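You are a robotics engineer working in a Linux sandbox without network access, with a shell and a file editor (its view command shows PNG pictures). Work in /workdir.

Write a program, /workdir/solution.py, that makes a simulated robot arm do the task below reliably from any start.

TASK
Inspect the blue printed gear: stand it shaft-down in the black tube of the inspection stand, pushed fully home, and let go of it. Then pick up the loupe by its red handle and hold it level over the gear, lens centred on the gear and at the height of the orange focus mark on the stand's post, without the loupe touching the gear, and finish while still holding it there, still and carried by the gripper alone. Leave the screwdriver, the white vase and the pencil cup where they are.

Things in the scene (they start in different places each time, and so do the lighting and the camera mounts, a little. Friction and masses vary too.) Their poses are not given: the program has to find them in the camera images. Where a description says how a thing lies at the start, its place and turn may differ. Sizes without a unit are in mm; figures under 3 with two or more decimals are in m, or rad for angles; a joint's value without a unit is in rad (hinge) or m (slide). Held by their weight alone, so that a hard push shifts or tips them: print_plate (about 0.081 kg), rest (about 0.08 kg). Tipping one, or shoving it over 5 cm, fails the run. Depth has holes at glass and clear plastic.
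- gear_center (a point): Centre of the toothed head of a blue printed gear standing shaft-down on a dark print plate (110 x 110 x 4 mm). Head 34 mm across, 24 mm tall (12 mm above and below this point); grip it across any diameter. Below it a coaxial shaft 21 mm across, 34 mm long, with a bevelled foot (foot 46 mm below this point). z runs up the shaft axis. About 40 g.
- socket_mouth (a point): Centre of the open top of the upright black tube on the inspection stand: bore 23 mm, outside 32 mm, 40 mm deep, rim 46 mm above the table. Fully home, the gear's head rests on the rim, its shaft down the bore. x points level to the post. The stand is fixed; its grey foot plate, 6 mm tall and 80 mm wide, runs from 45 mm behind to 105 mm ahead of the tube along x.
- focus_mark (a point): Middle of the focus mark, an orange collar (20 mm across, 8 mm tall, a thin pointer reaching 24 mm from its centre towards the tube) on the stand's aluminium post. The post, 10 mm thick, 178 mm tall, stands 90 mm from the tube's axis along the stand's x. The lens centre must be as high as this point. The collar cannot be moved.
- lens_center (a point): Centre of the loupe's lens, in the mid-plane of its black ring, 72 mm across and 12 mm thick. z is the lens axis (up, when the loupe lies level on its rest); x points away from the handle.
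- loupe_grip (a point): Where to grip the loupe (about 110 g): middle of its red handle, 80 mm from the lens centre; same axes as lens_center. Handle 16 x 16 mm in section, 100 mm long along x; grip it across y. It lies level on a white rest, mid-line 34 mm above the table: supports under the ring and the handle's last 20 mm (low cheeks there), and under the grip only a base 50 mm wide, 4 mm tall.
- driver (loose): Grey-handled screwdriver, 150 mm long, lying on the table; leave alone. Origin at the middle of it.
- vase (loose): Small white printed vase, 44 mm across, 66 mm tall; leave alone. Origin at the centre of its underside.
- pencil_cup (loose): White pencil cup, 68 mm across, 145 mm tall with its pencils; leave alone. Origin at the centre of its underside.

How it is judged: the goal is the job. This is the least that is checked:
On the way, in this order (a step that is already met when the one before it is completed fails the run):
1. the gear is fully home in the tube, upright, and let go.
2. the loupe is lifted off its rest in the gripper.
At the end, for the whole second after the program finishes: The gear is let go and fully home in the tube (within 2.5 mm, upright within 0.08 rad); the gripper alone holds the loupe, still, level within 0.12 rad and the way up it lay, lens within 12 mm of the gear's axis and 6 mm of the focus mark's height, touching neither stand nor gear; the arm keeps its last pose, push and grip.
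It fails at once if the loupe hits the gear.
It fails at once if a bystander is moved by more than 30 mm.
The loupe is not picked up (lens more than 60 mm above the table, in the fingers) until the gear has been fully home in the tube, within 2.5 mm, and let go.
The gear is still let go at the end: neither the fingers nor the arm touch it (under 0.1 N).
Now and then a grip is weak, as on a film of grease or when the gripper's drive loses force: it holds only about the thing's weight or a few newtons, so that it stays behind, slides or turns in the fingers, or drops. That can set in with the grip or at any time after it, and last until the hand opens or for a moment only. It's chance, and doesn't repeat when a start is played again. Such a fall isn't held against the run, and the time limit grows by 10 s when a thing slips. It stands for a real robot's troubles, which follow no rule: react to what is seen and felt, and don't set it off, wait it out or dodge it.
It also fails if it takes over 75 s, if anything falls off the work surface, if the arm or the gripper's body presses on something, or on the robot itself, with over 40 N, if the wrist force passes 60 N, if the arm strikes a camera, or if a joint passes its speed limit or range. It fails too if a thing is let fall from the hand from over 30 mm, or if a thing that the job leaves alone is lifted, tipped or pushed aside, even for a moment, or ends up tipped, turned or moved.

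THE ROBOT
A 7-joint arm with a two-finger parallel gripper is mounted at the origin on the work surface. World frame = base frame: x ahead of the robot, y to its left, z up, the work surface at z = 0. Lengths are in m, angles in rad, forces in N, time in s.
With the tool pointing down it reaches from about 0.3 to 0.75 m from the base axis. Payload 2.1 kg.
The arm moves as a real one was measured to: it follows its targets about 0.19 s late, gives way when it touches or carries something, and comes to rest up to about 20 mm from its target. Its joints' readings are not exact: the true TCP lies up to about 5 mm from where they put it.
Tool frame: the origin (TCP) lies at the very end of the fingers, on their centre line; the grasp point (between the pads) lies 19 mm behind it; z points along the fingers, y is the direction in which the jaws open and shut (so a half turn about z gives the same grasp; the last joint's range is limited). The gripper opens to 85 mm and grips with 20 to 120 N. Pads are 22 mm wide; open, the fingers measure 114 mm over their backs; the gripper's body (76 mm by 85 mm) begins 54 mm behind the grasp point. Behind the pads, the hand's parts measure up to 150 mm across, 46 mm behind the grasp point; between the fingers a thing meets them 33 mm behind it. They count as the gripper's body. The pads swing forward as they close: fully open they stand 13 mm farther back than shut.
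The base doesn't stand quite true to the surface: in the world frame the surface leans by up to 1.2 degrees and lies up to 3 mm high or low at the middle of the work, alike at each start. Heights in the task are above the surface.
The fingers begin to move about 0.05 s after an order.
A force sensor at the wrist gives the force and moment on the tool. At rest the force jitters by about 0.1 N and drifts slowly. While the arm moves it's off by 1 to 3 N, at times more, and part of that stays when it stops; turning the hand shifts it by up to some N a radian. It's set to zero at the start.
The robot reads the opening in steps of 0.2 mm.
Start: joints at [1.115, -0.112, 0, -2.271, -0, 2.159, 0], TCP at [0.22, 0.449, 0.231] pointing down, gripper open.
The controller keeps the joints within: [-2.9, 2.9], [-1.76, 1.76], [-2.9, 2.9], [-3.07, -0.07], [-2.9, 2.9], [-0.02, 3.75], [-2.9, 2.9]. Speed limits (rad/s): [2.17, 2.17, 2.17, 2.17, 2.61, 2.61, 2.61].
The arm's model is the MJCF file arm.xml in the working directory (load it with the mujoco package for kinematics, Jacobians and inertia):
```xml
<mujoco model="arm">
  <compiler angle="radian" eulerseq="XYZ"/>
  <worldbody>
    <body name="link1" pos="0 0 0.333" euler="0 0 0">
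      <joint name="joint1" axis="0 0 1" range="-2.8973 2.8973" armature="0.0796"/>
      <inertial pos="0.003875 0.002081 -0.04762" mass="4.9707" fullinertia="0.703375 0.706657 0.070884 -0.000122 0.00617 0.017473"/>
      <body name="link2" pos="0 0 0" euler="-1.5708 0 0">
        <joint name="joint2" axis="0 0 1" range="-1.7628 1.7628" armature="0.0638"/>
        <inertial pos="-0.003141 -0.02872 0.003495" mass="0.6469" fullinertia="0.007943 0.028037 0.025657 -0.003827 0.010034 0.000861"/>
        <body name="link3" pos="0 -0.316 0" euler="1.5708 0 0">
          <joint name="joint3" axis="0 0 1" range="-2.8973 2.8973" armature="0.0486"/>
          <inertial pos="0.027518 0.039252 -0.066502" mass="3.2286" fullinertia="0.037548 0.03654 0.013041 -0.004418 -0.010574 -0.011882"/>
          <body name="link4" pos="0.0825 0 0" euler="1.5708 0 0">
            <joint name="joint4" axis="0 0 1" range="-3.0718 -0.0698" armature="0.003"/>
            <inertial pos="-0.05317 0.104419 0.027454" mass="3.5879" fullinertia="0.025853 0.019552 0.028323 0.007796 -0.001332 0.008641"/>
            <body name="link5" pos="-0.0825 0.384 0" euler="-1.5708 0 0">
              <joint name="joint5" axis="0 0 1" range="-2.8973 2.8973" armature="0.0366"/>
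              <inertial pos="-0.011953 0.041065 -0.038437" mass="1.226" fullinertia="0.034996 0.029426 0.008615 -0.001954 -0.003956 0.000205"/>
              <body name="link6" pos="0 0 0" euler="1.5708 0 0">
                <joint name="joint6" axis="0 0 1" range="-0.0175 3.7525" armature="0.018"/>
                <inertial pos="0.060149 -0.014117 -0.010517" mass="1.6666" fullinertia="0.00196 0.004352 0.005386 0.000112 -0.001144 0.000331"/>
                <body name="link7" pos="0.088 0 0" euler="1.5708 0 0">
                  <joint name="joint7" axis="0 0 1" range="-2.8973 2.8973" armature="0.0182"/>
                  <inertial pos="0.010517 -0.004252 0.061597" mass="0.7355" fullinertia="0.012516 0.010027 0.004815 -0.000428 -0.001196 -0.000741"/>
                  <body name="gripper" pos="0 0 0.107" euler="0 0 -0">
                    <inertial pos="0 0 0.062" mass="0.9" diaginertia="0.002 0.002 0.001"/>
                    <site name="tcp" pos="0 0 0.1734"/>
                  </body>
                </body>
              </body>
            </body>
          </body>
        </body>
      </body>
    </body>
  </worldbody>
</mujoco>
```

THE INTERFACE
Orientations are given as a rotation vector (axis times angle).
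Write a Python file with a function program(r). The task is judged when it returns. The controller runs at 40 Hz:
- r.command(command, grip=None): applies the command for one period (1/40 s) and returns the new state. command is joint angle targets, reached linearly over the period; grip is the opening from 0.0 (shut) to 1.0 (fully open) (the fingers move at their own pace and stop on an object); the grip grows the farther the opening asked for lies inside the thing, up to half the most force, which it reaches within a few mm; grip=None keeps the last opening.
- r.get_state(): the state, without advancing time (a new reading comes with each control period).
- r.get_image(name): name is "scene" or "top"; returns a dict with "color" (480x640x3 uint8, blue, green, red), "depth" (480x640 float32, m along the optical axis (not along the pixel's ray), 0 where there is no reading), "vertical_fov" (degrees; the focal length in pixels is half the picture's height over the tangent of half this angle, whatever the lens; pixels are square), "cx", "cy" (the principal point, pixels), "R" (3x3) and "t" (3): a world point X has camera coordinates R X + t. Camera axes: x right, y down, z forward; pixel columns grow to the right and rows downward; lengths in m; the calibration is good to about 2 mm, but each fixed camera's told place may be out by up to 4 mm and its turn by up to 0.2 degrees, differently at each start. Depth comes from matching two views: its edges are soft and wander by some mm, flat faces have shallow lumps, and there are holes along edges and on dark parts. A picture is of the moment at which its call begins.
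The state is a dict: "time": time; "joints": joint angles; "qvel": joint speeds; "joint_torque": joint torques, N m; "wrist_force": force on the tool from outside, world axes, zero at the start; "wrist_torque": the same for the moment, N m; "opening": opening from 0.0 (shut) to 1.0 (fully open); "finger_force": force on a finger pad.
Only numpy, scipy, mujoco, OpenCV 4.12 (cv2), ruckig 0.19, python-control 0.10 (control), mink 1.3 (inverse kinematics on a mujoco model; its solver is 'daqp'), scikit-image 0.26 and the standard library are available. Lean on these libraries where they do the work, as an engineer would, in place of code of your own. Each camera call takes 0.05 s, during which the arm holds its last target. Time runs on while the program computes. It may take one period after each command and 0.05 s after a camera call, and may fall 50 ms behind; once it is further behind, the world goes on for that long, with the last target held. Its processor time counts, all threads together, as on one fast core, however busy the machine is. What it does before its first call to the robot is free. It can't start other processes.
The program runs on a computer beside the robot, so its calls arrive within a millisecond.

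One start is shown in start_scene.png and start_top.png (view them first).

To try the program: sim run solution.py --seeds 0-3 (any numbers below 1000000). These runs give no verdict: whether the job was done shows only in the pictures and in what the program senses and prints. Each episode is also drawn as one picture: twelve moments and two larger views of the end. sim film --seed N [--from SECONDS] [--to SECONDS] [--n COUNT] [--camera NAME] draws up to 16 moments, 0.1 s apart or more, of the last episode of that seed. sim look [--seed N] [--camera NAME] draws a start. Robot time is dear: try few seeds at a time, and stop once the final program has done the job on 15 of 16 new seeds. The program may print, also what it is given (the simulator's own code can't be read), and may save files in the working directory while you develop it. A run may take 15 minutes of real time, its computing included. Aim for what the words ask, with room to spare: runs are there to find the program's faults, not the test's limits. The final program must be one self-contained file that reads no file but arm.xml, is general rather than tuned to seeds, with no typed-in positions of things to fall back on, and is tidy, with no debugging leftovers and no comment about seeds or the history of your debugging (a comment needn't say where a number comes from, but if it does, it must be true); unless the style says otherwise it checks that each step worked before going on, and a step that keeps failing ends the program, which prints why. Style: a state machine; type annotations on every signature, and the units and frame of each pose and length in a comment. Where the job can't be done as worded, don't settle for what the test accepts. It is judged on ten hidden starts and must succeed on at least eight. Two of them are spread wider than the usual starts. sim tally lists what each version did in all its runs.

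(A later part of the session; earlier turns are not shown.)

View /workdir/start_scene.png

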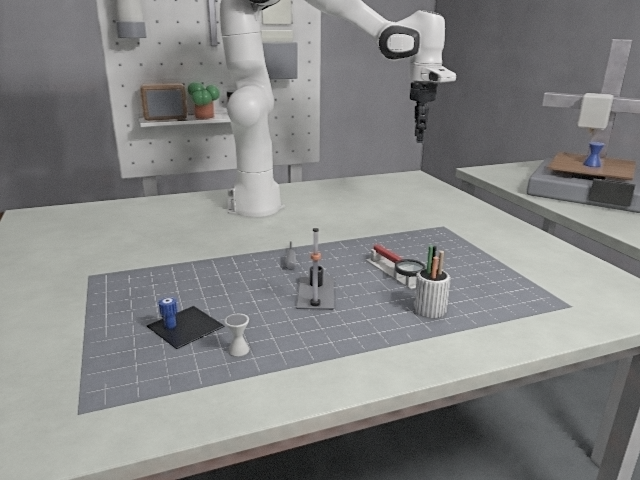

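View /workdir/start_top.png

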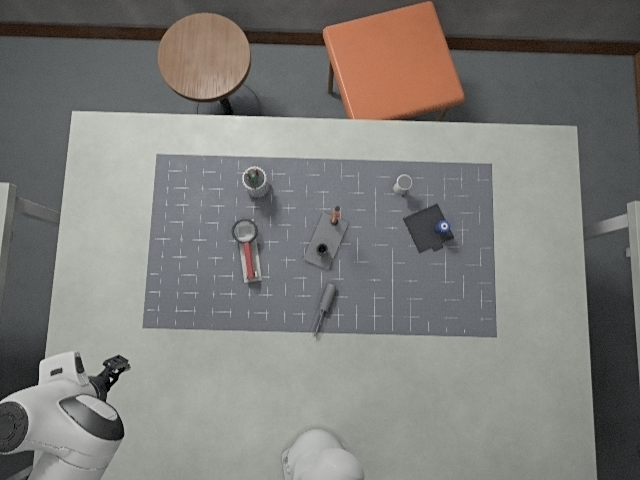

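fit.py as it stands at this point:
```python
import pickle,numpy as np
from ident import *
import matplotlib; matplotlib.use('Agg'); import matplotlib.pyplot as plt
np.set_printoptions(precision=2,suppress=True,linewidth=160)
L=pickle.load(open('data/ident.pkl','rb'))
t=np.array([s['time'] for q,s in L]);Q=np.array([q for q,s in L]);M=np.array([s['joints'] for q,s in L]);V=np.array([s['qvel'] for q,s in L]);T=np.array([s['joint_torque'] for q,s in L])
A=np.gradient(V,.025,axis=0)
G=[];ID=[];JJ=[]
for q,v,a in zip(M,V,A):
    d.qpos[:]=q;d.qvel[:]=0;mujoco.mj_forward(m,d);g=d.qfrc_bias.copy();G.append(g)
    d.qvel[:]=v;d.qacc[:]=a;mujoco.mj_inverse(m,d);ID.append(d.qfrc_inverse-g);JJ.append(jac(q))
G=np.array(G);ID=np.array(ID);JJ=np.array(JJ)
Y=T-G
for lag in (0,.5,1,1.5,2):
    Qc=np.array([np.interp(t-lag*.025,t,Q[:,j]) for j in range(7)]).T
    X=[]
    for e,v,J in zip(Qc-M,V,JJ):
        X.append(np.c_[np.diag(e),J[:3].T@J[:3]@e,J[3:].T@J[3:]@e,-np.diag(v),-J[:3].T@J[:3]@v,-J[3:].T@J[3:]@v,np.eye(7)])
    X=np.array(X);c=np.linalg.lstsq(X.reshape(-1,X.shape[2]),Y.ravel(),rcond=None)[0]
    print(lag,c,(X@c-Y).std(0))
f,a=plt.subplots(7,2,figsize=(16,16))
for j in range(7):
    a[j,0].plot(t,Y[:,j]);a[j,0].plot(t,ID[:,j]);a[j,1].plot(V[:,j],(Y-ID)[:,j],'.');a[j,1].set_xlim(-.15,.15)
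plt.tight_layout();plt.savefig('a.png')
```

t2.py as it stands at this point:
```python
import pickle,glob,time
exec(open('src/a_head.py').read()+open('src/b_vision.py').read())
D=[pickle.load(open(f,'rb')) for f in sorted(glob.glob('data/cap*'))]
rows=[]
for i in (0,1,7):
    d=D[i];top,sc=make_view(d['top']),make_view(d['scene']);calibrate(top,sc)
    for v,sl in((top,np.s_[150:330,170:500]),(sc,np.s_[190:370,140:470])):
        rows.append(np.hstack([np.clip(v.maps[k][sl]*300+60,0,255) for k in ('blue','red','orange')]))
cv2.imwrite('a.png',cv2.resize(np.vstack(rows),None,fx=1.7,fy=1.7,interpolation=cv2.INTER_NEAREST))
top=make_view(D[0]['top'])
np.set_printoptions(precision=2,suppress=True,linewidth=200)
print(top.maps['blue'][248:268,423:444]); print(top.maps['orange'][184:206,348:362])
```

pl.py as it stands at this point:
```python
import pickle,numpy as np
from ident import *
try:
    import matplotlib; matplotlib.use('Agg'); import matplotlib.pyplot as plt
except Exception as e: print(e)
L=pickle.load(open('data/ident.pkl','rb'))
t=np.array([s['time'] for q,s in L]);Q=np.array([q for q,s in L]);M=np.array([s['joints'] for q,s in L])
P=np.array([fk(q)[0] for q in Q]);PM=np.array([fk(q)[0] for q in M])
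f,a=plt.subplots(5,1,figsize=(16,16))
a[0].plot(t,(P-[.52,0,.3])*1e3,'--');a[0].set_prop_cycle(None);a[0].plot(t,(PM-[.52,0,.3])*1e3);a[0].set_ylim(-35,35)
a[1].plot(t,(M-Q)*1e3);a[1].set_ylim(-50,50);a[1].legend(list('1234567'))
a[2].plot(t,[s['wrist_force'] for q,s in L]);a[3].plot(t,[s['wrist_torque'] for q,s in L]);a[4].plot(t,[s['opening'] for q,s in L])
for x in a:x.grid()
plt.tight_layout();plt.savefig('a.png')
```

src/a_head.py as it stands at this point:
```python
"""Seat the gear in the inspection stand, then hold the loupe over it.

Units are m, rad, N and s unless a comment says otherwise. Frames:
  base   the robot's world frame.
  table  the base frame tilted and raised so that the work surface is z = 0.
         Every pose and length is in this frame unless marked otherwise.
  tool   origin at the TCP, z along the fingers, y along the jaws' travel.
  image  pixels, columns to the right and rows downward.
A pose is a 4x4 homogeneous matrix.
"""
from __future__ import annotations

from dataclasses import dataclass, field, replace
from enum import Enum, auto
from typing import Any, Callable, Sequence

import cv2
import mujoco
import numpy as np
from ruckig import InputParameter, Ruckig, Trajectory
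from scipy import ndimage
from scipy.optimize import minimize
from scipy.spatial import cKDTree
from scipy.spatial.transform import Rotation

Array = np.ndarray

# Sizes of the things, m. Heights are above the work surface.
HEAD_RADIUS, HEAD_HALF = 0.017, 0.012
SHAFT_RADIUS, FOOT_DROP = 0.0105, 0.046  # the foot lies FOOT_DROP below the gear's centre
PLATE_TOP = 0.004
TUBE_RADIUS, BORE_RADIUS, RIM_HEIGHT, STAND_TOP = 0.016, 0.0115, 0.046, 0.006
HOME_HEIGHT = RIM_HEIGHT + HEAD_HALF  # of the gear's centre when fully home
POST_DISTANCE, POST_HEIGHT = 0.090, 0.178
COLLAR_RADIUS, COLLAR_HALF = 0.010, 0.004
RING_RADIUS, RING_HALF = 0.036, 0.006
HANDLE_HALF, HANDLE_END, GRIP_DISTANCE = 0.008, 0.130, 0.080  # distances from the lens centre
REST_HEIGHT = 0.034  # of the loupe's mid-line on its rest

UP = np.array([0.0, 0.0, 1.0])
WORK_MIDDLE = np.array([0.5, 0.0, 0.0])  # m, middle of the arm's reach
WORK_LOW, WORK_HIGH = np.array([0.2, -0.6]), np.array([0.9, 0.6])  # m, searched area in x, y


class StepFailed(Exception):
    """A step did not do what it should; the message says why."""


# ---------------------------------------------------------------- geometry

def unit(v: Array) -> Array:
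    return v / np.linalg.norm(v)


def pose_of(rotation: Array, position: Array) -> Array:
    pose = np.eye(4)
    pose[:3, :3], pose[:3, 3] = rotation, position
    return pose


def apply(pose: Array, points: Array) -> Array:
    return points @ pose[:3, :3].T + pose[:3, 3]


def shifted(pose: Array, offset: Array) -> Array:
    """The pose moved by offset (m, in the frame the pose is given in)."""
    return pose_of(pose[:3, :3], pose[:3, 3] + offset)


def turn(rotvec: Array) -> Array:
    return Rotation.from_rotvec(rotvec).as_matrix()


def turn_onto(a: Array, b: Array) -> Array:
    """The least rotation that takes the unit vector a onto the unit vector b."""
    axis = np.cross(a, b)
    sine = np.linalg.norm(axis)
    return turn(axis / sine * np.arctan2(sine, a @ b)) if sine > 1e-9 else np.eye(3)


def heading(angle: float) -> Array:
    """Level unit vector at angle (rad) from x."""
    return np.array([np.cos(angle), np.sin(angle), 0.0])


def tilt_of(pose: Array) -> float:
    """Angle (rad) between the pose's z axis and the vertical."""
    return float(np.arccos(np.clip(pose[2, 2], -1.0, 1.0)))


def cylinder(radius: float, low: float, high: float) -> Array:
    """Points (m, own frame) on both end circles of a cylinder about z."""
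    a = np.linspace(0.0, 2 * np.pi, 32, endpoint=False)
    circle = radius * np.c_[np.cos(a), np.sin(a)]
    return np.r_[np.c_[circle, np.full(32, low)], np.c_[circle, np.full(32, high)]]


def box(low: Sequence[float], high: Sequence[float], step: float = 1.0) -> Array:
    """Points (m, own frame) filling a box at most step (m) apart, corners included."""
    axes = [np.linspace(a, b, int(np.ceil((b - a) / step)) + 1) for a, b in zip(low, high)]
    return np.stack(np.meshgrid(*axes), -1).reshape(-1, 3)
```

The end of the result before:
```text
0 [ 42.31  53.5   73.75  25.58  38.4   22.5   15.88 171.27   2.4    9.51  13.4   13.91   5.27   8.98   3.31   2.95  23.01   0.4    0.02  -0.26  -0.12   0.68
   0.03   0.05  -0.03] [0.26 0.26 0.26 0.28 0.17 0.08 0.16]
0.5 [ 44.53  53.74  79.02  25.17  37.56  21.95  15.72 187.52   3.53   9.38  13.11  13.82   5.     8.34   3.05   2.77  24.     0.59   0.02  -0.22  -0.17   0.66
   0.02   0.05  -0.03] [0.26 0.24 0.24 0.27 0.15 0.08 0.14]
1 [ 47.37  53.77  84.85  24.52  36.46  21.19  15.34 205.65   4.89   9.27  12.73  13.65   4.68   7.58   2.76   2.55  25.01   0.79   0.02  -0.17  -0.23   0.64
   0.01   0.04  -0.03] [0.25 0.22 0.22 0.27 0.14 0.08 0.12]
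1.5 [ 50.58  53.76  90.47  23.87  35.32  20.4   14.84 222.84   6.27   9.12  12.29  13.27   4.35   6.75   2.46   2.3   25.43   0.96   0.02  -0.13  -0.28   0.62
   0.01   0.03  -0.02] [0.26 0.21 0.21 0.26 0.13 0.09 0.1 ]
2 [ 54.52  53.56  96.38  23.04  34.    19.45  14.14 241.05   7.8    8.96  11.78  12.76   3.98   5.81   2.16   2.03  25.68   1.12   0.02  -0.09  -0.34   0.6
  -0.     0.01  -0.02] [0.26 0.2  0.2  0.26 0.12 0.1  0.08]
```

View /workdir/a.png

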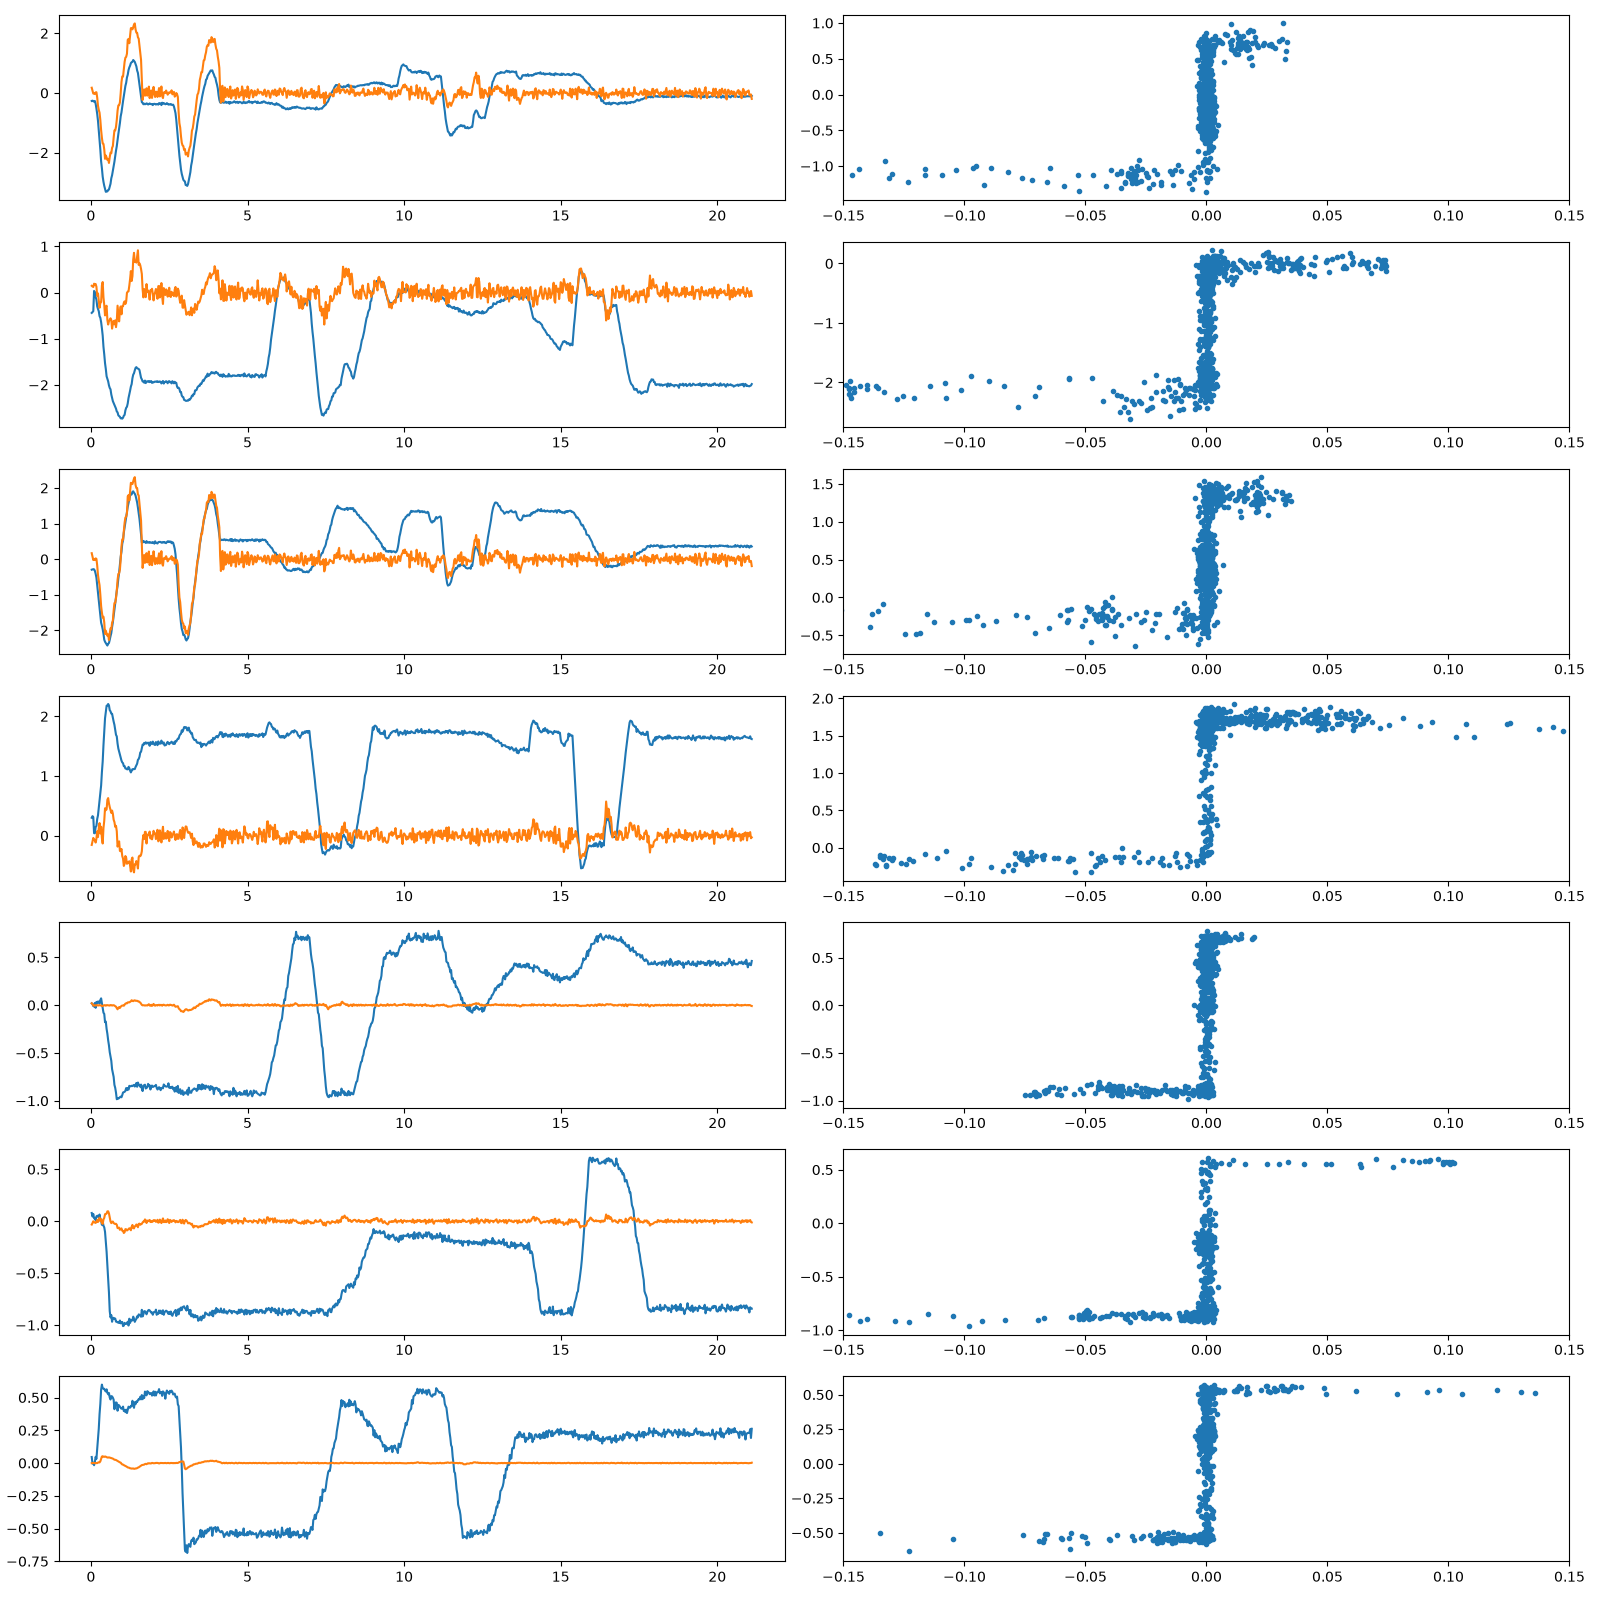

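```bash
cd /workdir; cat >> fit.py <<'E'
print()
Rz=np.array([fk(q)[1][:,2] for q in M])
for back in (0,.1,.1734,.22):
  for lag in (1,2,2.5,3,3.5,4):
    Qc=np.array([np.interp(t-lag*.025,t,Q[:,j]) for j in range(7)]).T
    X=[]
    for e,v,J,z,g in zip(Qc-M,V,JJ,Rz,G):
        J=J.copy();J[:3]+=np.cross(J[3:].T,-back*z).T
        X.append(np.c_[np.diag(e),J[:3].T@J[:3]@e,J[3:].T@J[3:]@e,-np.diag(v),-J[:3].T@J[:3]@v,-J[3:].T@J[3:]@v,np.eye(7)])
    X=np.array(X);c=np.linalg.lstsq(X.reshape(-1,X.shape[2]),Y.ravel(),rcond=None)[0]
    print(back,lag,round((X@c-Y).std(),3),c)
E
python3 fit.py | tail -n +11
```

```text

0 1 0.199 [ 47.37  53.77  84.85  24.52  36.46  21.19  15.34 205.65   4.89   9.27  12.73  13.65   4.68   7.58   2.76   2.55  25.01   0.79   0.02  -0.17  -0.23   0.64
   0.01   0.04  -0.03]
0 2 0.188 [ 54.52  53.56  96.38  23.04  34.    19.45  14.14 241.05   7.8    8.96  11.78  12.76   3.98   5.81   2.16   2.03  25.68   1.12   0.02  -0.09  -0.34   0.6
  -0.     0.01  -0.02]
0 2.5 0.189 [ 58.51  53.39 101.6   22.3   32.78  18.6   13.43 256.69   9.19   8.71  11.25  12.03   3.62   4.88   1.85   1.77  25.11   1.23   0.03  -0.05  -0.39   0.58
  -0.01   0.    -0.02]
0 3 0.196 [ 62.9   53.1  106.62  21.49  31.53  17.72  12.62 271.64  10.57   8.41  10.67  11.12   3.25   3.89   1.56   1.51  24.15   1.3    0.04  -0.02  -0.44   0.57
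  -0.02  -0.01  -0.02]
0 3.5 0.206 [ 66.54  52.9  110.49  20.86  30.57  17.07  11.93 282.44  11.62   7.94  10.09  10.03   2.92   3.01   1.28   1.27  22.29   1.29   0.04   0.    -0.48   0.56
  -0.02  -0.02  -0.01]
0 4 0.222 [ 69.8   52.65 113.67  20.27  29.75  16.53  11.29 290.78  12.48   7.36   9.5    8.81   2.6    2.15   1.03   1.05  19.95   1.23   0.05   0.02  -0.51   0.55
  -0.03  -0.03  -0.01]
0.1 1 0.142 [ 24.34  43.44  55.78  24.3   38.36  24.41  14.06 277.26   7.03   6.13  10.34  10.58   5.91   7.34   3.13   2.29  33.61   1.2   -0.08  -0.    -0.05   0.38
   0.02   0.04  -0.02]
0.1 2 0.106 [ 31.33  41.25  64.11  22.53  35.7   22.95  12.21 329.02  11.02   5.97   9.12   9.65   5.22   5.56   2.51   1.71  35.31   1.66  -0.08   0.12  -0.15   0.29
   0.     0.01  -0.01]
0.1 2.5 0.096 [ 35.78  40.09  68.01  21.55  34.3   22.14  11.1  353.68  13.03   5.85   8.48   8.95   4.84   4.59   2.19   1.42  35.12   1.81  -0.08   0.17  -0.2    0.25
  -0.01  -0.    -0.01]
0.1 3 0.096 [ 41.22  38.78  71.95  20.4   32.79  21.26   9.84 378.75  15.14   5.7    7.81   8.11   4.42   3.53   1.87   1.13  34.52   1.93  -0.07   0.23  -0.24   0.21
  -0.01  -0.02  -0.  ]
0.1 3.5 0.107 [ 46.22  37.74  75.19  19.42  31.55  20.53   8.73 398.41  16.86   5.43   7.22   7.17   4.04   2.55   1.57   0.88  32.61   1.95  -0.06   0.27  -0.28   0.18
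  -0.02  -0.03   0.  ]
0.1 4 0.129 [ 51.43  36.76  78.21  18.44  30.4   19.86   7.64 415.42  18.4    5.07   6.64   6.12   3.65   1.57   1.28   0.66  30.03   1.9   -0.05   0.3   -0.32   0.16
  -0.03  -0.04   0.  ]
0.1734 1 0.12 [ 20.58  36.16  39.76  28.08  39.87  26.87  13.8  298.2    7.5    5.56   8.79   8.58   7.26   6.02   3.36   2.22  35.58   1.32  -0.08   0.02   0.06   0.21
   0.03   0.05  -0.02]
0.1734 2 0.07 [ 29.8   32.85  44.81  26.97  37.27  25.85  11.76 352.71  11.78   5.62   7.49   7.42   6.61   4.44   2.76   1.63  37.41   1.8   -0.07   0.14  -0.01   0.1
   0.02   0.02  -0.01]
0.1734 2.5 0.049 [ 35.58  31.13  46.98  26.25  35.88  25.25  10.55 379.24  13.97   5.58   6.83   6.65   6.22   3.58   2.44   1.33  37.33   1.96  -0.06   0.2   -0.04   0.05
   0.01   0.01  -0.01]
0.1734 3 0.043 [ 42.64  29.21  49.07  25.33  34.36  24.56   9.15 406.65  16.29   5.5    6.15   5.74   5.78   2.65   2.12   1.03  36.87   2.09  -0.05   0.25  -0.08  -0.
   0.    -0.01  -0.  ]
0.1734 3.5 0.059 [ 49.22  27.68  50.77  24.5   33.1   23.98   7.9  428.68  18.22   5.27   5.58   4.81   5.34   1.77   1.8    0.78  35.05   2.12  -0.03   0.3   -0.1   -0.04
  -0.    -0.02   0.  ]
0.1734 4 0.089 [ 56.18  26.23  52.39  23.58  31.9   23.42   6.65 448.3   19.99   4.91   5.05   3.82   4.87   0.88   1.5    0.56  32.56   2.07  -0.02   0.34  -0.13  -0.07
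  -0.01  -0.03   0.01]
0.22 1 0.129 [ 25.76  33.14  35.43  31.76  40.51  27.88  14.08 291.05   7.06   6.1    8.21   7.71   8.01   4.71   3.44   2.25  34.44   1.26  -0.05  -0.02   0.11   0.16
   0.03   0.05  -0.02]
0.22 2 0.091 [ 37.17  29.64  38.95  31.35  37.98  27.12  12.13 341.46  11.2    6.36   6.97   6.46   7.4    3.31   2.85   1.67  35.83   1.72  -0.02   0.09   0.05   0.04
   0.02   0.03  -0.01]
0.22 2.5 0.08 [ 44.03  27.85  40.25  30.97  36.64  26.65  10.96 365.89  13.3    6.4    6.36   5.67   7.02   2.56   2.53   1.38  35.58   1.87  -0.01   0.14   0.03  -0.01
   0.02   0.02  -0.01]
0.22 3 0.079 [ 52.23  25.88  41.35  30.39  35.2   26.1    9.62 390.99  15.52   6.37   5.73   4.75   6.58   1.77   2.21   1.09  34.99   1.99   0.01   0.18   0.    -0.06
   0.02   0.01  -0.  ]
0.22 3.5 0.091 [ 59.75  24.32  42.19  29.82  34.    25.64   8.43 411.1   17.36   6.14   5.21   3.84   6.11   1.01   1.89   0.84  33.14   2.01   0.03   0.22  -0.01  -0.1
   0.01  -0.     0.  ]
0.22 4 0.115 [ 67.6   22.86  42.93  29.14  32.87  25.19   7.24 428.89  19.04   5.76   4.74   2.89   5.61   0.25   1.58   0.62  30.67   1.97   0.05   0.26  -0.03  -0.13
   0.01  -0.01   0.01]
```

```bash
cd /workdir; sed -i 's/^import mujoco$/import mink\nimport mujoco/; s/^from dataclasses import.*/from collections import deque\nfrom dataclasses import dataclass/' src/a_head.py
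cat > src/c_arm.py <<'E'
# ---------------------------------------------------------------- the arm

PERIOD = 0.025  # s
MAX_OPENING = 0.085  # m
FLANGE_TO_TCP = 0.1734  # m
# The arm acts as springs and dampers at the joints and at the flange, with dry friction in
# the joints. These figures were fitted to its response in free motion.
JOINT_SPRING = np.array([40.0, 30.0, 50.0, 25.0, 35.0, 25.0, 10.0])  # N m / rad
JOINT_DAMPER = np.array([4.0, 6.0, 5.0, 5.0, 3.0, 2.0, 1.0])  # N m s / rad
FLANGE_SPRING = np.repeat([400.0, 15.0], 3)  # N / m, N m / rad
FLANGE_DAMPER = np.repeat([37.0, 2.0], 3)  # N s / m, N m s / rad
JOINT_FRICTION = np.array([0.9, 1.05, 0.83, 0.95, 0.8, 0.72, 0.54])  # N m
DELAY_PERIODS = 3
JOINT_SPEED_CAP = 1.5  # rad/s
TUNE = dict(a=0.8, e0=0.001, ki=3.0, v0=0.01, kp=0.0)


class Arm:
    """Makes the TCP follow poses in the table frame, cancelling the arm's lag, sag and friction."""

    def __init__(self, robot: Any) -> None:
        self.model = mujoco.MjModel.from_xml_path("arm.xml")
        self.data = mujoco.MjData(self.model)
        self.reach = mink.FrameTask("tcp", "site", position_cost=1.0, orientation_cost=0.3)
        self.elbow = mink.PostureTask(self.model, cost=np.eye(7)[2] * 0.01, gain=0.05)
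        self.elbow.set_target(np.zeros(7))
        self.limits = [mink.ConfigurationLimit(self.model, min_distance_from_limits=0.08)]
        self.robot = robot
        self.state = robot.get_state()
        self.plan = mink.Configuration(self.model, np.array(self.state["joints"]))
        self.table = np.eye(4)  # pose of the table frame in the base frame
        self.history = deque([self.plan.q] * (DELAY_PERIODS + 1), DELAY_PERIODS + 1)  # planned joints, rad
        self.speed = np.zeros(7)  # planned, rad/s
        self.trim = np.zeros(7)  # integral term, N m
        self.gap = MAX_OPENING  # m, opening asked for
        self.watch: Callable[[], None] | None = None  # called after each period

    def pose_at(self, joints: Array) -> Array:
        self.data.qpos[:] = joints
        mujoco.mj_kinematics(self.model, self.data)
        return np.linalg.inv(self.table) @ pose_of(self.data.site_xmat[0].reshape(3, 3), self.data.site_xpos[0])

    @property
    def pose(self) -> Array:
        """Of the tool, by the joints' readings."""
        return self.pose_at(self.state["joints"])

    @property
    def target(self) -> Array:
        """Pose last asked of the tool."""
        return self.pose_at(self.plan.q)

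    @property
    def time(self) -> float:
        return float(self.state["time"])

    @property
    def opening(self) -> float:
        """m between the pads."""
        return float(self.state["opening"]) * MAX_OPENING

    @property
    def force(self) -> Array:
        """N on the tool."""
        return self.table[:3, :3].T @ self.state["wrist_force"]

    def solve(self, plan: mink.Configuration, pose: Array, max_step: float) -> None:
        """Moves the plan towards the pose by at most max_step (rad) in any joint."""
        self.reach.set_target(mink.SE3.from_matrix(self.table @ pose))
        step = mink.solve_ik(plan, [self.reach, self.elbow], 1.0, "daqp", damping=1e-5, limits=self.limits)
        plan.integrate_inplace(step, min(1.0, max_step / (np.abs(step).max() + 1e-12)))

    def step(self, pose: Array, learn: bool = True) -> None:
        """Heads for the pose for one period. In contact learn must be off, or the push would grow."""
        self.solve(self.plan, pose, JOINT_SPEED_CAP * PERIOD)
        joints = self.plan.q
        speed = (joints - self.history[-1]) / PERIOD
        acceleration = np.clip((speed - self.speed) / PERIOD, -6.0, 6.0)
        error = self.history[0] - self.state["joints"]
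        self.history.append(joints)
        self.speed = speed

        tool = self.table @ self.pose_at(joints)
        mujoco.mj_comPos(self.model, self.data)
        mujoco.mj_crb(self.model, self.data)
        jacobian, inertial = np.zeros((6, 7)), np.zeros(7)
        mujoco.mj_jac(self.model, self.data, jacobian[:3], jacobian[3:], tool[:3, 3] - FLANGE_TO_TCP * tool[:3, 2],
                      self.model.body("gripper").id)
        mujoco.mj_mulM(self.model, self.data, inertial, acceleration)
        spring = np.diag(JOINT_SPRING) + jacobian.T * FLANGE_SPRING @ jacobian
        damper = np.diag(JOINT_DAMPER) + jacobian.T * FLANGE_DAMPER @ jacobian

        if learn:
            self.trim += TUNE['ki'] * PERIOD * spring @ np.clip(error, -0.01, 0.01)
            self.trim = np.clip(self.trim, -2.5, 2.5)
        friction = TUNE['a'] * JOINT_FRICTION * np.tanh(speed / TUNE['v0'] + error / TUNE['e0'])
        torque = inertial + damper @ speed + friction + self.trim + TUNE['kp'] * spring @ error
        command = np.clip(joints + np.linalg.solve(spring, torque), *self.model.jnt_range.T)
        self.state = self.robot.command(command, self.gap / MAX_OPENING)
        if self.watch:
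            self.watch()

    def move(self, goal: Array, speed: float = 0.35, until: Callable[[], bool] | None = None) -> bool:
        """Straight to the goal at up to speed (m/s). False if until() stopped it on the way."""
        start = self.target
        shift = goal[:3, 3] - start[:3, 3]
        rotvec = Rotation.from_matrix(goal[:3, :3] @ start[:3, :3].T).as_rotvec()
        distance, angle = max(np.linalg.norm(shift), 1e-4), max(np.linalg.norm(rotvec), 1e-4)
        request, path = InputParameter(1), Trajectory(1)
        request.current_position, request.target_position = [0.0], [1.0]
        request.max_velocity = [min(speed / distance, 1.0 / angle)]
        request.max_acceleration = [min(0.9 / distance, 2.5 / angle)]
        request.max_jerk = [min(5.0 / distance, 15.0 / angle)]
        Ruckig(1).calculate(request, path)
        for t in np.arange(PERIOD, path.duration + PERIOD, PERIOD):
            share = path.at_time(min(t, path.duration))[0][0]
            self.step(pose_of(turn(rotvec * share) @ start[:3, :3], start[:3, 3] + shift * share))
            if until and until():
                return False
        return True

    def hold(self, duration: float, learn: bool = True) -> Array:
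        """Keeps the target for duration (s) and returns the mean force (N) over that time."""
        target, forces = self.target, []
        for _ in range(round(duration / PERIOD)):
            self.step(target, learn)
            forces.append(self.force)
        return np.mean(forces, axis=0)

    def settle(self, tolerance: float = 0.0006, patience: float = 1.2) -> None:
        """Waits up to patience (s) for the TCP to rest within tolerance (m) of its target."""
        target, deadline, calm = self.target, self.time + patience, 0
        while calm < 4 and self.time < deadline:
            self.step(target)
            calm = calm + 1 if np.linalg.norm(self.pose[:3, 3] - target[:3, 3]) < tolerance else 0


E
cat > sur.py <<'E'
import numpy as np, mujoco, collections
class Sur:
    def __init__(s,seed=0,fs=1.,delay=.07,hole=None,bevel=.002,mu=.5,q0=[1.115,-.107,0,-2.27,0,2.159,0]):
        s.rng=np.random.default_rng(seed)
        x=open('arm.xml').read()
        fr=np.array([0.9,1.05,0.83,0.95,0.8,0.72,0.54])*fs
        for j in range(7): x=x.replace(f'name="joint{j+1}"',f'name="joint{j+1}" frictionloss="{fr[j]}" solreffriction="0.004 1" solimpfriction="0.999 0.9999 0.001"')
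        ex='<option timestep="0.001" gravity="0 0 0" integrator="implicitfast" cone="elliptic"/>'
        if hole is not None:
            a=np.linspace(0,2*np.pi,24,endpoint=False)
            V=np.vstack([np.c_[r*np.cos(a),r*np.sin(a),a*0+z] for r,z in((.0105,0),(.0105,.034-bevel),(.0105-bevel,.034))])
            ex+=f'<asset><mesh name="p" vertex="{" ".join(map(str,V.ravel()))}"/></asset><default><geom friction="{mu}" solref="0.005 1"/></default>'
            x=x.replace('<site name="tcp" pos="0 0 0.1734"/>','<site name="tcp" pos="0 0 0.1734"/><geom type="mesh" mesh="p" pos="0 0 0.1774" mass="0"/><geom type="cylinder" size=".017 .012" pos="0 0 0.1654" mass="0"/>')
            g=''.join(f'<geom type="box" size=".00225 .0032 .02" pos="{hole[0]+.01375*np.cos(t)} {hole[1]+.01375*np.sin(t)} .026" euler="0 0 {t}"/>' for t in np.linspace(0,2*np.pi,16,endpoint=False))
            x=x.replace('<worldbody>','<worldbody>'+g)
        x=x.replace('<worldbody>',ex+'<worldbody>')
        s.m=mujoco.MjModel.from_xml_string(x);s.d=mujoco.MjData(s.m);s.d.qpos[:]=q0;mujoco.mj_forward(s.m,s.d)
        s.last=np.array(q0,float);n=int(delay*1000);s.buf=collections.deque([s.last]*n,n)
        s.off=np.array([-.1,-1.1,.5,.75,-.1,-.15,0]);s.log=[];s.F=np.zeros(3)
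    def get_state(s):
        return dict(time=s.d.time,joints=s.d.qpos+s.rng.normal(0,3e-5,7),qvel=s.d.qvel+s.rng.normal(0,.0015,7),wrist_force=s.F+s.rng.normal(0,.2,3),opening=.4,finger_force=60.)
    def command(s,q,g=None):
        m,d=s.m,s.d;J=np.zeros((6,7));b=m.body('gripper').id;F=[]
        for i in range(25):
            c=s.buf[0];s.buf.append(s.last+(q-s.last)*(i+1)/25)
            mujoco.mj_jacBody(m,d,J[:3],J[3:],b)
            K=np.diag([40,30,50,25,35,25,10.])+J.T*np.repeat([400,15],3)@J;D=np.diag([4,6,5,5,3,2,1.])+J.T*np.repeat([37,2],3)@J
            d.qfrc_applied[:]=K@(c-d.qpos)-D@d.qvel-s.off;mujoco.mj_step(m,d)
            mujoco.mj_rnePostConstraint(m,d);F.append(d.cfrc_ext[b,3:].copy())
        s.F=np.mean(F,0);s.last=q.copy();s.log.append(np.r_[d.time,d.site_xpos[0],s.F]);return s.get_state()
E
cat > tune.py <<'E'
exec(open('src/a_head.py').read()+open('src/c_arm.py').read())
from sur import Sur
import pickle,itertools,sys
from multiprocessing import Pool
np.set_printoptions(precision=2,suppress=True,linewidth=160)
def run(p):
    TUNE.update(dict(zip(('a','e0','ki','v0','kp'),p)));out=[]
    for fs in (.8,1,1.25):
        s=Sur(fs=fs);A=Arm(s);R=np.diag([1.,-1,-1]);ts=[];E=[];tr=[]
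        for P,v in (([.55,.3,.15],.35),([.55,.3,.05],.15),([.55,.3,.11],.15),([.55,0,.11],.35),([.553,-.002,.10],.1),([.553,-.002,.05],.03),([.5,-.3,.12],.35)):
            H=collections.deque([A.target[:3,3]]*4,4)
            def w(): H.append(A.target[:3,3]); tr.append(np.linalg.norm(A.pose[:3,3]-H[0]))
            A.watch=w;A.move(pose_of(R,P),v);A.watch=None;t=A.time;A.settle(patience=2);ts.append(A.time-t)
            for i in range(20):A.hold(.025);E.append(np.linalg.norm(A.pose[:3,3]-P))
        out+=[np.mean(ts),np.max(E)*1e3,np.mean(tr)*1e3]
    return p,np.array(out)
import collections
if __name__=='__main__':
    L=pickle.load(open('data/ident.pkl','rb'));s=Sur();print('replay err mrad',np.std([s.command(q)['joints']-st['joints'] for q,st in L],0)*1e3)
    with Pool(4) as P:
        for p,o in P.imap(run,list(itertools.product((.6,.8),(.0007,.002,.004),(2,4),(.004,),(0,.7)))):print(p,o)
E
OMP_NUM_THREADS=1 python3 tune.py
```

```text
replay err mrad [1.11 1.46 0.77 1.1  0.48 0.74 1.01]
(0.6, 0.0007, 2, 0.004, 0) [0.55 0.57 1.28 0.8  0.77 1.79 1.21 1.96 2.18]
(0.6, 0.0007, 2, 0.004, 0.7) [0.45 1.07 1.   0.54 0.62 1.23 0.99 0.67 1.73]
(0.6, 0.0007, 4, 0.004, 0) [0.65 0.73 1.41 0.94 0.77 2.09 1.3  0.97 3.12]
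(0.6, 0.0007, 4, 0.004, 0.7) [0.65 1.   1.15 0.72 0.94 1.34 0.82 0.9  1.83]
(0.6, 0.002, 2, 0.004, 0) [0.58 0.5  1.36 0.76 0.99 1.85 1.41 2.38 2.05]
(0.6, 0.002, 2, 0.004, 0.7) [0.53 0.68 1.03 0.84 0.98 1.25 0.99 1.06 1.75]
(0.6, 0.002, 4, 0.004, 0) [0.87 1.06 1.81 1.22 0.59 2.57 1.73 1.04 3.91]
(0.6, 0.002, 4, 0.004, 0.7) [0.8  0.95 1.34 0.68 1.43 1.7  1.25 0.86 2.13]
(0.6, 0.004, 2, 0.004, 0) [0.96 0.53 1.46 1.32 1.53 1.92 1.38 2.44 2.17]
(0.6, 0.004, 2, 0.004, 0.7) [0.77 1.17 1.07 1.02 1.   1.36 1.02 1.63 1.69]
(0.6, 0.004, 4, 0.004, 0) [0.93 1.02 2.18 1.13 0.58 2.74 1.45 1.01 3.69]
(0.6, 0.004, 4, 0.004, 0.7) [0.9  1.01 1.56 0.55 1.4  1.49 1.03 1.38 2.26]
(0.8, 0.0007, 2, 0.004, 0) [0.55 0.57 1.23 0.55 0.55 1.29 0.9  0.95 1.95]
(0.8, 0.0007, 2, 0.004, 0.7) [0.4  1.02 0.99 0.45 1.07 0.99 0.57 0.67 1.32]
(0.8, 0.0007, 4, 0.004, 0) [0.47 1.12 1.38 0.61 1.   1.45 0.95 0.83 2.27]
(0.8, 0.0007, 4, 0.004, 0.7) [0.71 1.   1.2  0.67 1.02 1.17 0.8  1.   1.44]
(0.8, 0.002, 2, 0.004, 0) [1.   0.6  1.43 0.6  0.54 1.37 1.29 0.69 1.84]
(0.8, 0.002, 2, 0.004, 0.7) [0.5  1.17 1.04 0.49 1.13 1.03 0.97 1.01 1.38]
(0.8, 0.002, 4, 0.004, 0) [0.69 1.12 1.67 0.77 1.11 1.64 1.53 0.56 3.02]
(0.8, 0.002, 4, 0.004, 0.7) [0.57 0.96 1.33 0.84 0.99 1.5  0.81 0.89 1.98]
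(0.8, 0.004, 2, 0.004, 0) [1.28 0.74 1.61 1.15 0.82 1.55 1.43 1.62 1.97]
(0.8, 0.004, 2, 0.004, 0.7) [0.9  1.28 1.21 0.98 1.14 1.13 1.11 1.53 1.5 ]
(0.8, 0.004, 4, 0.004, 0) [0.62 1.85 1.55 1.34 0.54 2.51 1.07 0.97 2.99]
(0.8, 0.004, 4, 0.004, 0.7) [0.74 0.65 1.29 0.94 1.04 1.58 0.54 1.42 1.66]
```

```bash
cd /workdir; python3 - <<'E'
s=open('src/c_arm.py').read()
s=s.replace("TUNE = dict(a=0.8, e0=0.001, ki=3.0, v0=0.01, kp=0.0)\n","")
s=s.replace("TUNE['ki']","2.0").replace("TUNE['a']","0.8").replace("TUNE['v0']","0.004").replace("TUNE['e0']","0.0007").replace("TUNE['kp']","0.5")
s=s.rstrip()+'''

    def feel_down(self, drop: float, search_above: float, patience: float) -> bool:
        """Lowers the tool by up to drop (m) with a light push, giving way sideways.

        While it is held up with the TCP higher than search_above (m), it slides in a widening spiral.
        True once it has stopped lower than that, False if that takes more than patience (s).
        """
        push, spiral_speed, spiral_pitch, spiral_limit = 4.0, 0.012, 0.003, 0.009  # N, m/s, m per turn, m
        zero = self.hold(0.2)
        start, deadline = self.target, self.time + patience
        offset, angle, load, touched = np.zeros(3), 0.0, np.zeros(3), False
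        heights = deque([np.inf] * 12, 12)
        while self.time < deadline:
            load += 0.5 * (self.force - zero - load)
            heights.append(self.pose[2, 3])
            touched = touched or load[2] > 1.5
            stalled = touched and heights[0] - heights[-1] < 0.0005 and load[2] > push / 2
            radius = spiral_pitch * angle / (2 * np.pi)
            if heights[-1] < search_above:
                if (stalled and load[2] > 0.8 * push) or heights[-1] < start[2, 3] - drop:
                    return True
            elif stalled:
                if radius > spiral_limit:
                    break
                angle += spiral_speed * PERIOD / max(radius, 0.0015)
            offset[2] += PERIOD * np.clip(0.005 * (load[2] - push), -0.02, 0.02)
            sideways = np.linalg.norm(load[:2])
            if sideways > 1.0 and not (stalled and heights[-1] > search_above and sideways < push):
                offset[:2] += PERIOD * 0.002 * (sideways - 1.0) * load[:2] / sideways
            self.step(shifted(start, offset + radius * heading(angle)), learn=not touched)
        return False


'''
open('src/c_arm.py','w').write(s)
E
cat > tune2.py <<'E'
exec(open('src/a_head.py').read()+open('src/c_arm.py').read())
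from sur import Sur
import itertools
from multiprocessing import Pool
np.set_printoptions(precision=1,suppress=True,linewidth=160)
def run(p):
    r,a,bev,mu=p
    s=Sur(hole=np.array([.55,0])+r*heading(a)[:2],bevel=bev,mu=mu,q0=[0,.1,0,-2.2,0,2.3,0]);A=Arm(s);R=np.diag([1.,-1,-1])
    A.move(pose_of(R,[.55,0,.092]));A.settle();t=A.time;s.log=[]
    ok=A.feel_down(.048,.084-.012,12);L=np.array(s.log)
    return p,ok,A.time-t,L
if __name__=='__main__':
    import matplotlib; matplotlib.use('Agg'); import matplotlib.pyplot as plt
    f,ax=plt.subplots(6,3,figsize=(18,16));k=0
    with Pool(4) as P:
        for p,ok,t,L in P.imap(run,list(itertools.product((0,.002,.0035,.006),(0.3,2.,4.),(.0015,.003),(.3,.8)))):
            print(p,ok,'%.1f'%t,'z %.1f'%(L[-1,3]*1e3),abs(L[:,4:]).max(0))
            if p[0]>.003 and p[2]==.0015 and p[3]==.8 and k<6:
                ax[k,0].plot(L[:,1]*1e3,L[:,2]*1e3);ax[k,0].plot(550+p[0]*1e3*np.cos(p[1]),p[0]*1e3*np.sin(p[1]),'o');ax[k,0].axis('equal');ax[k,1].plot(L[:,0],L[:,3]*1e3);ax[k,2].plot(L[:,0],L[:,4:]);k+=1
    plt.tight_layout();plt.savefig('a.png')
E
OMP_NUM_THREADS=1 python3 tune2.py
```

View /workdir/a.png

```text
(0, 0.3, 0.0015, 0.3) True 2.6 z 50.0 [ 3.8  0.3 13.6]
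(0, 0.3, 0.0015, 0.8) True 2.7 z 50.0 [ 6.7  0.4 18. ]
(0, 0.3, 0.003, 0.3) True 2.6 z 50.0 [ 3.8  0.3 13.6]
(0, 0.3, 0.003, 0.8) True 2.7 z 50.0 [ 6.7  0.4 18. ]
(0, 2.0, 0.0015, 0.3) True 2.6 z 50.0 [ 3.8  0.3 13.6]
(0, 2.0, 0.0015, 0.8) True 2.7 z 50.0 [ 6.7  0.4 18. ]
(0, 2.0, 0.003, 0.3) True 2.6 z 50.0 [ 3.8  0.3 13.6]
(0, 2.0, 0.003, 0.8) True 2.7 z 50.0 [ 6.7  0.4 18. ]
(0, 4.0, 0.0015, 0.3) True 2.6 z 50.0 [ 3.8  0.3 13.6]
(0, 4.0, 0.0015, 0.8) True 2.7 z 50.0 [ 6.7  0.4 18. ]
(0, 4.0, 0.003, 0.3) True 2.6 z 50.0 [ 3.8  0.3 13.6]
(0, 4.0, 0.003, 0.8) True 2.7 z 50.0 [ 6.7  0.4 18. ]
(0.002, 0.3, 0.0015, 0.3) True 2.8 z 50.0 [ 3.   1.2 10.3]
(0.002, 0.3, 0.0015, 0.8) True 3.0 z 50.0 [ 4.7  1.4 13.1]
(0.002, 0.3, 0.003, 0.3) True 2.8 z 50.0 [ 3.7  1.2 12.4]
(0.002, 0.3, 0.003, 0.8) True 3.0 z 50.0 [ 5.   1.5 13.4]
(0.002, 2.0, 0.0015, 0.3) True 3.0 z 50.0 [ 4.2  2.1 11.2]
(0.002, 2.0, 0.0015, 0.8) True 3.5 z 50.0 [ 7.1  1.9 17.1]
(0.002, 2.0, 0.003, 0.3) True 3.0 z 50.0 [2.8 2.8 9.9]
(0.002, 2.0, 0.003, 0.8) True 4.7 z 50.0 [ 8.   3.  18.4]
(0.002, 4.0, 0.0015, 0.3) True 3.2 z 50.0 [ 3.2  2.3 10.3]
(0.002, 4.0, 0.0015, 0.8) True 3.6 z 50.0 [ 7.8  1.9 14.5]
(0.002, 4.0, 0.003, 0.3) True 3.3 z 50.0 [ 3.   2.2 10.8]
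(0.002, 4.0, 0.003, 0.8) True 3.7 z 50.0 [ 8.   1.7 14.7]
(0.0035, 0.3, 0.0015, 0.3) True 4.6 z 50.0 [ 5.   1.5 19.9]
(0.0035, 0.3, 0.0015, 0.8) True 5.2 z 50.1 [ 7.   1.6 18.9]
(0.0035, 0.3, 0.003, 0.3) True 3.1 z 50.1 [ 3.5  1.8 12.5]
(0.0035, 0.3, 0.003, 0.8) True 4.4 z 50.0 [ 6.4  2.6 16.3]
(0.0035, 2.0, 0.0015, 0.3) True 4.9 z 50.0 [ 3.8  2.9 15.3]
(0.0035, 2.0, 0.0015, 0.8) True 5.5 z 50.0 [ 7.5  1.7 19. ]
(0.0035, 2.0, 0.003, 0.3) True 4.4 z 50.0 [ 9.3  4.  11.6]
(0.0035, 2.0, 0.003, 0.8) True 4.9 z 50.0 [ 7.4  3.8 16.3]
(0.0035, 4.0, 0.0015, 0.3) True 5.3 z 50.0 [ 3.5  3.2 11.7]
(0.0035, 4.0, 0.0015, 0.8) True 6.9 z 50.1 [ 6.9  4.3 18.6]
(0.0035, 4.0, 0.003, 0.3) True 3.4 z 50.0 [ 4.6  2.3 14.1]
(0.0035, 4.0, 0.003, 0.8) True 6.5 z 50.1 [ 7.   3.2 15.1]
(0.006, 0.3, 0.0015, 0.3) True 7.0 z 50.0 [ 4.7  2.3 19.1]
(0.006, 0.3, 0.0015, 0.8) False 12.2 z 84.0 [ 8.4  2.1 20.7]
(0.006, 0.3, 0.003, 0.3) True 4.9 z 50.1 [ 4.1  1.3 16.2]
(0.006, 0.3, 0.003, 0.8) False 12.2 z 84.0 [ 8.2  2.8 21.3]
(0.006, 2.0, 0.0015, 0.3) True 7.8 z 50.1 [ 4.2  2.2 16. ]
(0.006, 2.0, 0.0015, 0.8) False 12.2 z 84.3 [ 8.7  6.3 22.2]
(0.006, 2.0, 0.003, 0.3) True 7.7 z 50.1 [ 4.1  5.  15.8]
(0.006, 2.0, 0.003, 0.8) False 10.8 z 83.2 [ 8.9  5.2 20.1]
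(0.006, 4.0, 0.0015, 0.3) True 8.7 z 50.0 [ 3.4  1.8 11.3]
(0.006, 4.0, 0.0015, 0.8) True 7.3 z 50.0 [ 7.6  2.8 21. ]
(0.006, 4.0, 0.003, 0.3) False 9.0 z 81.7 [7.9 5.6 9.5]
(0.006, 4.0, 0.003, 0.8) True 7.5 z 50.0 [ 8.   2.8 21.4]
```

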